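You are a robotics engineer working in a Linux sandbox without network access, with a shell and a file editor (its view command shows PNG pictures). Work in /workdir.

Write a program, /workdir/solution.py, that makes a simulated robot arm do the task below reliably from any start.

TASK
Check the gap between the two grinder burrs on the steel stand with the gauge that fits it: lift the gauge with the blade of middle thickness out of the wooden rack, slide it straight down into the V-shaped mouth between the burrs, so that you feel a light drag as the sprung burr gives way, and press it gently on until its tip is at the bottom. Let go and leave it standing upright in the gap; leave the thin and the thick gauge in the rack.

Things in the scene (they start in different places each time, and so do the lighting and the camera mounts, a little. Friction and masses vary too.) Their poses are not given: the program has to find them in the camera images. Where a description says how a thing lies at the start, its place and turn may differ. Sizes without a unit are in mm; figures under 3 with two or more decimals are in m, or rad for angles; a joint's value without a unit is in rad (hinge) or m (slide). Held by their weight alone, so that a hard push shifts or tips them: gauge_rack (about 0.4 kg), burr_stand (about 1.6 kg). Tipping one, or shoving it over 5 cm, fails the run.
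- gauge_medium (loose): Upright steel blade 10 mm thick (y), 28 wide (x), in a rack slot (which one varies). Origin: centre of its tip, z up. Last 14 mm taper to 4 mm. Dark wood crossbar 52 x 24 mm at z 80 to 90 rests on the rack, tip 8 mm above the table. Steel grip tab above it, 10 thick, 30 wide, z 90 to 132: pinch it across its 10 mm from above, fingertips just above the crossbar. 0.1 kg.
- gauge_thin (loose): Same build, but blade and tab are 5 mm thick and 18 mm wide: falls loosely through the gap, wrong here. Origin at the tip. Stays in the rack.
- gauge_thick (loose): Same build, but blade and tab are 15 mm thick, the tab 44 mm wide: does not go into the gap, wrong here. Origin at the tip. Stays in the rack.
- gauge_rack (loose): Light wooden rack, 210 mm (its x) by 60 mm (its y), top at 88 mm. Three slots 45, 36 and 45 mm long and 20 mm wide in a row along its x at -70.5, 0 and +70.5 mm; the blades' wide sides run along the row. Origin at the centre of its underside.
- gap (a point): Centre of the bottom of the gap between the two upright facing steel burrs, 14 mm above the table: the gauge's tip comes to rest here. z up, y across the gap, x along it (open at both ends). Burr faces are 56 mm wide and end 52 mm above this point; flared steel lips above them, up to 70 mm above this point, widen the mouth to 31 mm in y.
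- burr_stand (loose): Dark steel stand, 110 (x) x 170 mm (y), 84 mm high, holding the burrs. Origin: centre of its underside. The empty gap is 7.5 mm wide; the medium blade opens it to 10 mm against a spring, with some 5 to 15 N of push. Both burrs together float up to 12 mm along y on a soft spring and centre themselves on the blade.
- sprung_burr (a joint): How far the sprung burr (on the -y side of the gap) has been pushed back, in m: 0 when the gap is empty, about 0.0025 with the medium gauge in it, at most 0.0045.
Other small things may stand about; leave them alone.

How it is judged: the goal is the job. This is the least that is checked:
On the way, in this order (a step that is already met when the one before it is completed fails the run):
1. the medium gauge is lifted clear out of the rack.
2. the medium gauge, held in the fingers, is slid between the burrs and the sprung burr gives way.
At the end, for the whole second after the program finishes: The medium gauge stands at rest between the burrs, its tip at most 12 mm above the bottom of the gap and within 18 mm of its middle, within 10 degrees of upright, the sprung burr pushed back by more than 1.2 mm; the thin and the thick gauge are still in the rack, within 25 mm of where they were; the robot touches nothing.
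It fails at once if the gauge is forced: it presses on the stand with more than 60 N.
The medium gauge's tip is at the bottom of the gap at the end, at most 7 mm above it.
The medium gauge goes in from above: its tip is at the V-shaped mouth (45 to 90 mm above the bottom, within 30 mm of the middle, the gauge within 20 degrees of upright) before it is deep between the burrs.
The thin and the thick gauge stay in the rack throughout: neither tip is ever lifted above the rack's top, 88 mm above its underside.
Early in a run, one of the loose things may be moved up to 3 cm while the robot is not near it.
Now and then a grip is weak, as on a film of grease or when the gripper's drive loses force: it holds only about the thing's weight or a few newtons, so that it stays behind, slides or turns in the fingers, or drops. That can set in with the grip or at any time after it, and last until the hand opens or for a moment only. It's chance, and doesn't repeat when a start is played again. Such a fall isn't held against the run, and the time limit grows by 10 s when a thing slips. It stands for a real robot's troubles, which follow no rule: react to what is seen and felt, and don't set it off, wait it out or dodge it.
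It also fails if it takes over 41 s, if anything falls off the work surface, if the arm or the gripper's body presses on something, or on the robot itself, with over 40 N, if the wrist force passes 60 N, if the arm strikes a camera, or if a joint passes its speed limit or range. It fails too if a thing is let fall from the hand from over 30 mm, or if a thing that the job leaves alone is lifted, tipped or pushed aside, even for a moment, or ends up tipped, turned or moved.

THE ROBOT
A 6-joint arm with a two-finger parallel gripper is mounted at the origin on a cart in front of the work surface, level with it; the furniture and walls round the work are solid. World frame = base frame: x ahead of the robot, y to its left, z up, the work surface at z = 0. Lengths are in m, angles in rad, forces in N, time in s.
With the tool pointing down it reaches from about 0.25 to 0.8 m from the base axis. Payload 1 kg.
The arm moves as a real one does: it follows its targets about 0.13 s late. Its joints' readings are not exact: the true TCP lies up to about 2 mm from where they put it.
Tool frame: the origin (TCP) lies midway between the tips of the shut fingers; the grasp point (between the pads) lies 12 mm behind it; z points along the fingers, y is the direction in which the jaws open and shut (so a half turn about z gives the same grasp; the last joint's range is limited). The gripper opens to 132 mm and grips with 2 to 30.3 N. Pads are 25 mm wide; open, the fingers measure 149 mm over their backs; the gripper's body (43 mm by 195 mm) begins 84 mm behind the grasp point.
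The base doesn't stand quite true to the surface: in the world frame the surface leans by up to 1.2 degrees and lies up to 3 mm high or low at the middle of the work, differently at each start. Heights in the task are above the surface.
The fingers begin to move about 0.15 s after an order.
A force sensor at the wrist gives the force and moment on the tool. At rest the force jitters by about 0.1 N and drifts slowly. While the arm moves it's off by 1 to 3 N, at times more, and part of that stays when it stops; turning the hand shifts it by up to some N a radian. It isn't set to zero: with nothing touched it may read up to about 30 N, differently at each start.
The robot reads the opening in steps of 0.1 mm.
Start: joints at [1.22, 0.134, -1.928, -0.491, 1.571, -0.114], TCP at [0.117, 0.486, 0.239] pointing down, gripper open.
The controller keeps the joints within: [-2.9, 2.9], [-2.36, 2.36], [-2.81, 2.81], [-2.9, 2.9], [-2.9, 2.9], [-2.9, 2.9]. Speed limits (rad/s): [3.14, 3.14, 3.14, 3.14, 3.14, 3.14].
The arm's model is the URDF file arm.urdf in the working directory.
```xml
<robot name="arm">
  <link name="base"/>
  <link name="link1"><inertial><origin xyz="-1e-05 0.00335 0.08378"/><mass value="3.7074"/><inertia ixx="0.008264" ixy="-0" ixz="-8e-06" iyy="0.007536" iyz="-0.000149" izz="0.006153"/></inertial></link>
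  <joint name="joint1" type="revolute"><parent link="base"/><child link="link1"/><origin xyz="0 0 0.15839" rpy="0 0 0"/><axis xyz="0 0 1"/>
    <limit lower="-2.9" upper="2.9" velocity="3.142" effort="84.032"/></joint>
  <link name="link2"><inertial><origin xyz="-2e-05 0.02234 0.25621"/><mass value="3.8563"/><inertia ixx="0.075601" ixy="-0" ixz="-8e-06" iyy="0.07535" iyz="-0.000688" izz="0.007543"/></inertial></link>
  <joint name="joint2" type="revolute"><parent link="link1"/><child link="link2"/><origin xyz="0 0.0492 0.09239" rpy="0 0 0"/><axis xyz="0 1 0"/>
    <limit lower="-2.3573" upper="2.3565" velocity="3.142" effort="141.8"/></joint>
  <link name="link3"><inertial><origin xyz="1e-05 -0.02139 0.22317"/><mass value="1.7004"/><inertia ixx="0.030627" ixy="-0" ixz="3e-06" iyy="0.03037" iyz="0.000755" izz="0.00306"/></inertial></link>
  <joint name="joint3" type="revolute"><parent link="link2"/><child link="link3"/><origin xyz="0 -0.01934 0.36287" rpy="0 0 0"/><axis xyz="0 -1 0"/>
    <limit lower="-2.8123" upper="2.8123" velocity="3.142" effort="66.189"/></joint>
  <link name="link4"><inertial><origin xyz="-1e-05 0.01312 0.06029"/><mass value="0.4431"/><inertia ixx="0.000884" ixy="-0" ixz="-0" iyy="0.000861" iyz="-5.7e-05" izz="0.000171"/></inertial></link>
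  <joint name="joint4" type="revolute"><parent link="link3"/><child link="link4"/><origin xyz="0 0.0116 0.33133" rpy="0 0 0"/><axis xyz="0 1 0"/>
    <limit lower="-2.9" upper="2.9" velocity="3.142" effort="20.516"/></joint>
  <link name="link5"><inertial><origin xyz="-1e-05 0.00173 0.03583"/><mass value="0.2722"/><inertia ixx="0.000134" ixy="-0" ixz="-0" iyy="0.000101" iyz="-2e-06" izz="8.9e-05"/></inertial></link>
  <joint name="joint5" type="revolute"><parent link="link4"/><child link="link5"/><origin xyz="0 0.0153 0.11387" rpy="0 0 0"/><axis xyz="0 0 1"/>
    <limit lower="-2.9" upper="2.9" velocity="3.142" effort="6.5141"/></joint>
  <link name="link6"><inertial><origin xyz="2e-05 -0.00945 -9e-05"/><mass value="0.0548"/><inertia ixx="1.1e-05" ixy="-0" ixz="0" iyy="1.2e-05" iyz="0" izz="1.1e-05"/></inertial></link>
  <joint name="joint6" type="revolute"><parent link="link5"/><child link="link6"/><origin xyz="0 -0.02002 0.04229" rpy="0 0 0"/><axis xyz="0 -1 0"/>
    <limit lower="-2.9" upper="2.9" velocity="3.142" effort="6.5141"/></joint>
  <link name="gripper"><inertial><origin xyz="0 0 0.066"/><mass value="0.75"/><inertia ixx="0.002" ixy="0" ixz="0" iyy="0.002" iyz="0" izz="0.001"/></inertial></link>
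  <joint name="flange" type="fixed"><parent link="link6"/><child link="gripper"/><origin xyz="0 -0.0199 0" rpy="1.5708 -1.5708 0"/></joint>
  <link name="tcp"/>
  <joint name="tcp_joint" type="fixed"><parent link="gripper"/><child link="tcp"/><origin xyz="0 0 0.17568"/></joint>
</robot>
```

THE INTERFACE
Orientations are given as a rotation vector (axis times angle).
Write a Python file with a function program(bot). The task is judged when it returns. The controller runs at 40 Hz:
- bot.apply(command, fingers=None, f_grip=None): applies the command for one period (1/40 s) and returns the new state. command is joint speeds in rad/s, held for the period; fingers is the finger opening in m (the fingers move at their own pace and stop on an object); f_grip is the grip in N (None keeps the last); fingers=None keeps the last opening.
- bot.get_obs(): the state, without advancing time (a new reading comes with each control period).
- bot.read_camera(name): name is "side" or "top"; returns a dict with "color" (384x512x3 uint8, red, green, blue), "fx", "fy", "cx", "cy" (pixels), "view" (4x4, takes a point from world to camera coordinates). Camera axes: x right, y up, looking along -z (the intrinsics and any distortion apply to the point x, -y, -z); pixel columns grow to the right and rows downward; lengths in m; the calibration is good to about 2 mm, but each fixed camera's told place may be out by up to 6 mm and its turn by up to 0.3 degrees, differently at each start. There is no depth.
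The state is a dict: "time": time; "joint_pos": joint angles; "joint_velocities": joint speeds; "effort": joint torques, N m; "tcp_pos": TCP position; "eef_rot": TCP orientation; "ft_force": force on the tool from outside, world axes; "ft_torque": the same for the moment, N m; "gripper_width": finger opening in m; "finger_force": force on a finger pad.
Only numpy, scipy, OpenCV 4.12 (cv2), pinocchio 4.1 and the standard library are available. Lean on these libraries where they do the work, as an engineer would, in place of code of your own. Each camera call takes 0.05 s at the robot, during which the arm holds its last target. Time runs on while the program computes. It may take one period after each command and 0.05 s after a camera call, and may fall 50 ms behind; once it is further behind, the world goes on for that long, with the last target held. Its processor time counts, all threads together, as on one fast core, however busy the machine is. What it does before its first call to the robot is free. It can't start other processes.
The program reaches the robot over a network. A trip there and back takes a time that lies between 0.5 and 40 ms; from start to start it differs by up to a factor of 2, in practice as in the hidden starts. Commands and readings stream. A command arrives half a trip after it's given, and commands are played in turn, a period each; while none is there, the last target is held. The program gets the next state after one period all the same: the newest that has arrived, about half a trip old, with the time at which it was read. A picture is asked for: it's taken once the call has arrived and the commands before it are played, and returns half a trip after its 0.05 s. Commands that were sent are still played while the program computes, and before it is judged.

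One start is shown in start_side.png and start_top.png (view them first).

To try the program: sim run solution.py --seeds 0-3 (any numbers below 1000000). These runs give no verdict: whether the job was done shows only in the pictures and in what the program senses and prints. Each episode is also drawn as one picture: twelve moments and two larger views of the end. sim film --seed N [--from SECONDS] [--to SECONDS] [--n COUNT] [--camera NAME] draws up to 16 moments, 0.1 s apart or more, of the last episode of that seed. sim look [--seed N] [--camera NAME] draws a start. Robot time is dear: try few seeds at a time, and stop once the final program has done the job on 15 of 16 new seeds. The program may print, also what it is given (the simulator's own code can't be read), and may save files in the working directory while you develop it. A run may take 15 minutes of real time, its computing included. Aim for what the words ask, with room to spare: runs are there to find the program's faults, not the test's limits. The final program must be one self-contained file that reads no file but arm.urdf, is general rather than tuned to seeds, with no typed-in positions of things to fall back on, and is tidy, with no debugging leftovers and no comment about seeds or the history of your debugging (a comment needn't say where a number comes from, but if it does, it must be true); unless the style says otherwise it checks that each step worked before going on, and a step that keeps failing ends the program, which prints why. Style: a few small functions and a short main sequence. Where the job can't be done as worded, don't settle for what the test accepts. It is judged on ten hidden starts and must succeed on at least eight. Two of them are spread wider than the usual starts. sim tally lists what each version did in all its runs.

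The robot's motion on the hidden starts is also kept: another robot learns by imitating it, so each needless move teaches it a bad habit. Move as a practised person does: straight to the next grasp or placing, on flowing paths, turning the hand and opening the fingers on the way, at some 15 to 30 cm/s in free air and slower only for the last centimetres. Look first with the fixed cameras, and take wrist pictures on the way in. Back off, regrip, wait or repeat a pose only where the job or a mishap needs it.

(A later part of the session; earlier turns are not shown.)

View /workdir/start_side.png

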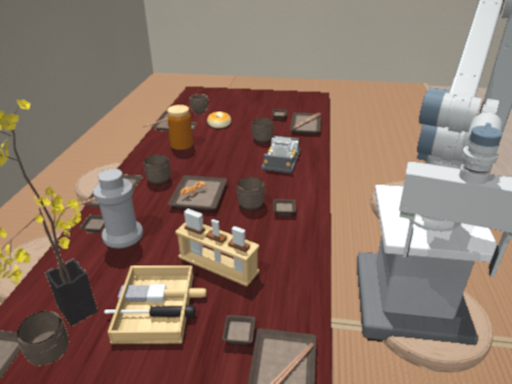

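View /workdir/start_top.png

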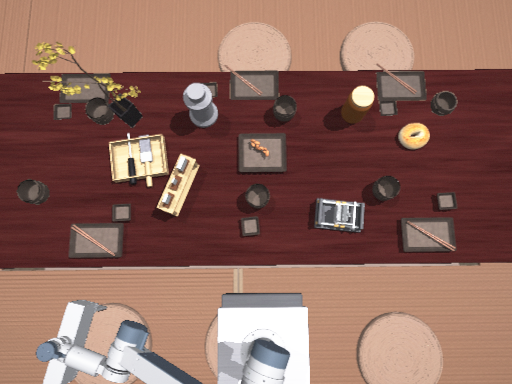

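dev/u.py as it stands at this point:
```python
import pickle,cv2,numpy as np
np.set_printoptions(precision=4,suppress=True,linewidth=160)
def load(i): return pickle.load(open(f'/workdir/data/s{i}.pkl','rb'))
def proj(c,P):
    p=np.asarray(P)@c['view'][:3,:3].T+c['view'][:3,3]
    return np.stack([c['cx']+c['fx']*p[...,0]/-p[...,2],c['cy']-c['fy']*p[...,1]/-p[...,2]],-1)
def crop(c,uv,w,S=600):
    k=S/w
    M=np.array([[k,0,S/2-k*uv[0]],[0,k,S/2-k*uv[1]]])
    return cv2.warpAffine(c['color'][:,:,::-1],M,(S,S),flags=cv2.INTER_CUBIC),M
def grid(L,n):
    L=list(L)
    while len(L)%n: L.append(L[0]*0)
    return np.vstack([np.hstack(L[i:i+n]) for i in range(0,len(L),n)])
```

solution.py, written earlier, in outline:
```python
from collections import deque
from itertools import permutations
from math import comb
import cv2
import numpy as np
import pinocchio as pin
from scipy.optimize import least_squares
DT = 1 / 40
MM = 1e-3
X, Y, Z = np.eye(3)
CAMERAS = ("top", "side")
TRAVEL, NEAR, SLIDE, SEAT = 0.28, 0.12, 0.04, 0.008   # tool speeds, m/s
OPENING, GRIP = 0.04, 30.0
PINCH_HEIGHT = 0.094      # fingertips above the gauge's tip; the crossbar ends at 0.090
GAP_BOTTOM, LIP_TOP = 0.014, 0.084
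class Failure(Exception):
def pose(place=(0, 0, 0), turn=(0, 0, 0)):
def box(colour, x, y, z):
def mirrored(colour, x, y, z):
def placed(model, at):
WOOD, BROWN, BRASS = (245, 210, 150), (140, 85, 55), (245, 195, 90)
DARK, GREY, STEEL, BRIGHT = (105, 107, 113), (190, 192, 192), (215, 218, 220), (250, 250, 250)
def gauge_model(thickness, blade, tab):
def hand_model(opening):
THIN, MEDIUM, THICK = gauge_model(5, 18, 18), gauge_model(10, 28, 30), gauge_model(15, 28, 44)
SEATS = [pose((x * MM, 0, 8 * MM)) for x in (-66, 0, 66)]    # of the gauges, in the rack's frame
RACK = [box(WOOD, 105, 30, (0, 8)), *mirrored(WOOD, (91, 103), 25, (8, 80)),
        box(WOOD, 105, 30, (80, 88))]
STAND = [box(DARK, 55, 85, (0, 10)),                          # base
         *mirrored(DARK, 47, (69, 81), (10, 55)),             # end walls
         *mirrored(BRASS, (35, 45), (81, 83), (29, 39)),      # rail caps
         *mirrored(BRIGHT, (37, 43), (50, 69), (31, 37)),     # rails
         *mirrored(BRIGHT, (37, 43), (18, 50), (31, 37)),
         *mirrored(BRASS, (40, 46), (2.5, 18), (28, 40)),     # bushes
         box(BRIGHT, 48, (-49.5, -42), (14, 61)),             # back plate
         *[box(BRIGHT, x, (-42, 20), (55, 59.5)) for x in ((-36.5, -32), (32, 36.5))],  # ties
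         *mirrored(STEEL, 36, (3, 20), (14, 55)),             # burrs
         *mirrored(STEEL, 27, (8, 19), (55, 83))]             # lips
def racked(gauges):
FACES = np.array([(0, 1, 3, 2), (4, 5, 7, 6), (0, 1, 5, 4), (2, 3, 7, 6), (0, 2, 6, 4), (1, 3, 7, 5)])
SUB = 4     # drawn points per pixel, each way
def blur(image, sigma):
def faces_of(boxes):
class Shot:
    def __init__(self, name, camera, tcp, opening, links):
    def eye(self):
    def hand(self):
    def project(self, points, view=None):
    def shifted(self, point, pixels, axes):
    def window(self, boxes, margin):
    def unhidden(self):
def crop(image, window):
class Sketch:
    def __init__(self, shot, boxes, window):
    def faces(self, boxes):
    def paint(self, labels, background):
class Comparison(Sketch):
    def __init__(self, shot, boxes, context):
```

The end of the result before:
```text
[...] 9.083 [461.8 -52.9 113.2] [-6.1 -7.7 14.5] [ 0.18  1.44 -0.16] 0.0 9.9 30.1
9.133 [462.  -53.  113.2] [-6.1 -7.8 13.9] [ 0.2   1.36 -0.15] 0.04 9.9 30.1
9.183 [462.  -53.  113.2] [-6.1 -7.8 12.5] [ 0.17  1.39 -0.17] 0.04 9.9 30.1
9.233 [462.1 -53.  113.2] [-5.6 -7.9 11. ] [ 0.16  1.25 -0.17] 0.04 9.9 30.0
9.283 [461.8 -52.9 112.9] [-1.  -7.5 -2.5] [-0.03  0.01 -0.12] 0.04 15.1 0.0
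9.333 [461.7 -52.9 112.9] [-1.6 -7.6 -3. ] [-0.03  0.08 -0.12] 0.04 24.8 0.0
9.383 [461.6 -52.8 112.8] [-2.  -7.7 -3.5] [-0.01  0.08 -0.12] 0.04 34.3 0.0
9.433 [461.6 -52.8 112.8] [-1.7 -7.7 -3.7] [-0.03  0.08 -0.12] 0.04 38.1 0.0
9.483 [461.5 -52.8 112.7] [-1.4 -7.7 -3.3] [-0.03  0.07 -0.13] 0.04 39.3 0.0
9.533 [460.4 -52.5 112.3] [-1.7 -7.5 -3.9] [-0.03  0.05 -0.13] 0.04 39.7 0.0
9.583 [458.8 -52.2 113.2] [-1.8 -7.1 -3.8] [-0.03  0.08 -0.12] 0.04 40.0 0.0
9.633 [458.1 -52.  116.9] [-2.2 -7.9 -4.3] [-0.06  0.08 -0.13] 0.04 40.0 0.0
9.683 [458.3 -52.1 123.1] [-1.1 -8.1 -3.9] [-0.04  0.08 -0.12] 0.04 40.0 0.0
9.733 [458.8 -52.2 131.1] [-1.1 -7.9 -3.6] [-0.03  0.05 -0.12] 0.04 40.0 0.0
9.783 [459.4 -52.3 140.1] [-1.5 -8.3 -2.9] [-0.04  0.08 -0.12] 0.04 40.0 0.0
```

```bash
cd /workdir/dev; cat > lag.py <<'E'
from u import *
from scipy.interpolate import interp1d
R=[]
for s in (0,1):
    log,pics=pickle.load(open(f'../data/r{s}.pkl','rb'))
    t=np.array([o['time'] for c,f,o in log]); q=np.array([o['joint_pos'] for c,f,o in log]); v=np.array([o['joint_velocities'] for c,f,o in log])
    tg=pics[0][2]['joint_pos']+np.cumsum([c for c,f,o in log],0)/40
    tt=np.r_[t,t-.025+1e-5]; o=np.argsort(tt); T=interp1d(tt[o],np.r_[tg,np.r_[tg[:1],tg[:-1]]][o],axis=0,fill_value='extrapolate')
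    ref=np.mean([T(t-d) for d in np.linspace(.06,.19,8)],0); vr=np.mean([T(t-d+.01)-T(t-d-.01) for d in np.linspace(.06,.19,8)],0)/.02
    k=(t>1.2)&(t<6.7); R.append((q[k]-ref[k],vr[k]))
e=np.vstack([r[0] for r in R]);v=np.vstack([r[1] for r in R])
for j in range(6):
    A=np.c_[v[:,j],np.tanh(v[:,j]/.02),np.ones(len(v))]; c=np.linalg.lstsq(A,e[:,j],rcond=None)[0]
    print(j,c,e[:,j].std(),(e[:,j]-A@c).std())
for a,b in zip(R[0][0][60:130:2],R[0][1][60:130:2]): print((a*1e3).round(1),b.round(2))
E
python lag.py
cat > idt.py <<'E'
import sys,time; sys.path.insert(0,'/workdir')
from u import *
import solution as S
from itertools import permutations
class Fake:
    def __init__(s,d): s.d=d
    def get_obs(s): return s.d['obs']
    def read_camera(s,n): return s.d[n]
S.print=lambda *a:None
for s in range(16):
    a=S.Arm(Fake(load(s))); sc=S.Scene(a); shots=sc.look('top','side'); at=sc.poses['rack']
    C=[];t=time.time()
    for order in permutations((S.THIN,S.MEDIUM,S.THICK)):
        b=S.placed(S.racked(order),at)
        c=[]
        for sh in shots:
            v=S.Comparison(sh,b,[]); v.linearise(b,[]); e,_=v.linearise(b,[]); c.append((e**2).sum()/1e4)
        C.append(c)
    C=np.array(C); print(s,sc.slot,C.argmin(0),np.sort(C-C.min(0),0)[1].round(1),C.min(0).round(1),np.sort(C.sum(1)-C.sum(1).min())[1].round(1),C.sum(1).argmin(),round(time.time()-t,2))
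E
OMP_NUM_THREADS=1 python idt.py
```

```text
0 [-0.0016 -0.0003  0.0001] 0.0007745920010241984 0.000605893836272497
1 [-0.008  -0.0022 -0.0011] 0.004474792786453903 0.0018583311129501384
2 [-0.0005 -0.0027 -0.0004] 0.0036502393321417334 0.0024846110834486983
3 [ 0.003  -0.0019 -0.0005] 0.002252490940986624 0.0018531991085972296
4 [-6169.478    123.3995     0.    ] 8.909313930697353e-05 8.581846363153315e-05
5 [ 0.0017 -0.001  -0.0005] 0.002351135718702977 0.002286932162415899
[ 0.9 -5.8 -3.5 -2.4  0.  -0.1] [-0.15  0.31  0.04 -0.27  0.   -0.07]
[ 0.7 -5.5 -3.3 -3.3 -0.   0.2] [-0.18  0.44  0.02 -0.41  0.   -0.09]
[ 1.5 -6.9 -2.6 -1.2 -0.   1.2] [-0.11  0.38 -0.05 -0.43  0.   -0.06]
[ 1.4 -7.2  0.8  0.4 -0.   1.6] [-0.05  0.31 -0.1  -0.41  0.   -0.03]
[ 1.  -7.   3.5  1.3  0.   1.5] [-0.01  0.27 -0.12 -0.38  0.   -0.01]
[ 0.5 -6.5  4.5  1.6  0.   1.1] [-0.    0.24 -0.12 -0.36  0.   -0.  ]
[ 0.3 -6.2  4.5  1.4  0.   0.8] [ 0.    0.24 -0.11 -0.35 -0.    0.  ]
[ 0.3 -6.1  4.4  1.2  0.   0.6] [ 0.    0.24 -0.1  -0.35 -0.    0.  ]
[ 0.3 -6.1  4.4  1.2  0.   0.5] [ 0.    0.25 -0.1  -0.35 -0.    0.  ]
[ 0.3 -6.2  4.5  1.7  0.   0.4] [ 0.    0.24 -0.09 -0.33 -0.    0.  ]
[ 0.3 -6.4  4.5  2.6  0.   0.4] [ 0.    0.21 -0.07 -0.29 -0.    0.  ]
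[ 0.3 -6.2  4.1  3.1  0.   0.3] [ 0.    0.17 -0.06 -0.22 -0.    0.  ]
[ 0.3 -5.4  3.4  3.4  0.   0.2] [ 0.    0.12 -0.04 -0.15 -0.    0.  ]
[ 0.3 -4.5  2.7  3.5  0.   0.2] [ 0.    0.07 -0.02 -0.09 -0.    0.  ]
[ 0.3 -3.8  2.1  2.9  0.   0.2] [ 0.    0.03 -0.01 -0.03 -0.    0.  ]
[ 0.3 -3.1  1.8  1.8  0.   0.1] [ 0.    0.   -0.   -0.01 -0.    0.  ]
[ 0.3 -1.9  1.  -0.4  0.   0.1] [0. 0. 0. 0. 0. 0.]
[ 0.3 -1.8  0.9 -0.8  0.   0.1] [0. 0. 0. 0. 0. 0.]
[ 0.1 -1.7  1.  -0.9  0.   0.1] [0. 0. 0. 0. 0. 0.]
[ 0.1 -1.3  0.8 -1.5  0.   0.1] [-0.   -0.02  0.01  0.03  0.   -0.  ]
[ 0.   0.6  0.4 -2.9 -0.   0.1] [-0.   -0.07  0.02  0.09  0.   -0.  ]
[-0.1  2.7 -1.6 -0.6 -0.   0.1] [-0.   -0.14  0.05  0.19  0.   -0.  ]
[-0.3  3.9 -4.5  3.9 -0.   0.1] [-0.   -0.22  0.08  0.3   0.   -0.  ]
[-0.3  4.  -5.8  4.1 -0.1  0.1] [-0.   -0.3   0.11  0.41  0.   -0.  ]
[-0.3  4.  -5.8  3.5 -0.   0.1] [-0.   -0.35  0.14  0.5   0.   -0.  ]
[-0.3  4.1 -5.5  2.1 -0.   0.1] [-0.   -0.38  0.17  0.54  0.   -0.  ]
[-0.3  4.3 -5.3  0.5 -0.   0.1] [-0.   -0.37  0.18  0.56  0.   -0.  ]
[-0.3  4.3 -5.3 -0.3 -0.   0.1] [-0.   -0.36  0.2   0.56  0.   -0.  ]
[-0.3  4.3 -5.3 -0.7 -0.   0.1] [-0.   -0.35  0.22  0.56  0.   -0.  ]
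[-0.3  4.2 -5.5 -0.9 -0.  -0.3] [-0.   -0.34  0.23  0.57  0.   -0.  ]
[-0.6  4.1 -5.8 -1.1 -0.  -1.1] [-0.03 -0.33  0.23  0.57  0.   -0.03]
[-1.   4.  -6.2 -1.9 -0.  -2.4] [-0.09 -0.33  0.21  0.55 -0.   -0.08]
[-1.3  3.9 -6.6 -3.2  0.  -3.4] [-0.17 -0.33  0.17  0.5   0.   -0.15]
[-1.3  3.9 -6.8 -4.4  0.  -3.9] [-0.27 -0.32  0.11  0.43  0.   -0.23]
[-1.   3.9 -6.9 -5.3  0.  -3.9] [-0.37 -0.3   0.04  0.34  0.   -0.3 ]
0 1 [0 0] [ 5.7 21.8] [ 33.1 149.9] 29.8 0 0.09
1 2 [1 1] [ 6.  10.3] [34.5 91.9] 17.2 1 0.09
2 0 [2 2] [ 2.9 26.1] [ 59.5 108.3] 30.1 2 0.12
3 2 [4 4] [ 6.9 15.1] [ 24.8 101.3] 25.4 4 0.11
4 0 [3 3] [ 7.8 20.9] [29.6 85. ] 29.1 3 0.1
5 0 [3 3] [ 6.1 22.6] [ 40.5 102.6] 28.7 3 0.14
6 0 [3 3] [ 6.5 22.8] [27.1 99.8] 32.6 3 0.11
7 0 [2 2] [ 7.3 23.2] [35.7 74.7] 32.1 2 0.12
8 1 [5 5] [ 7.4 15.8] [24.1 60.4] 23.1 5 0.13
9 1 [0 0] [5.9 9.2] [29.3 75.2] 17.4 0 0.1
10 2 [4 4] [ 5.1 25.5] [24.8 64.4] 32.5 4 0.11
11 1 [0 0] [ 5.  35.4] [83.6 96.6] 41.4 0 0.12
12 0 [2 2] [ 7.2 24.8] [ 44.4 141.3] 33.7 2 0.1
13 1 [0 0] [ 5.1 22.1] [36.7 91.8] 29.3 0 0.08
14 0 [2 2] [ 6.  19.3] [ 24.9 105.8] 26.1 2 0.1
15 0 [2 2] [ 5.5 21.8] [26.2 68.1] 27.3 2 0.11
```

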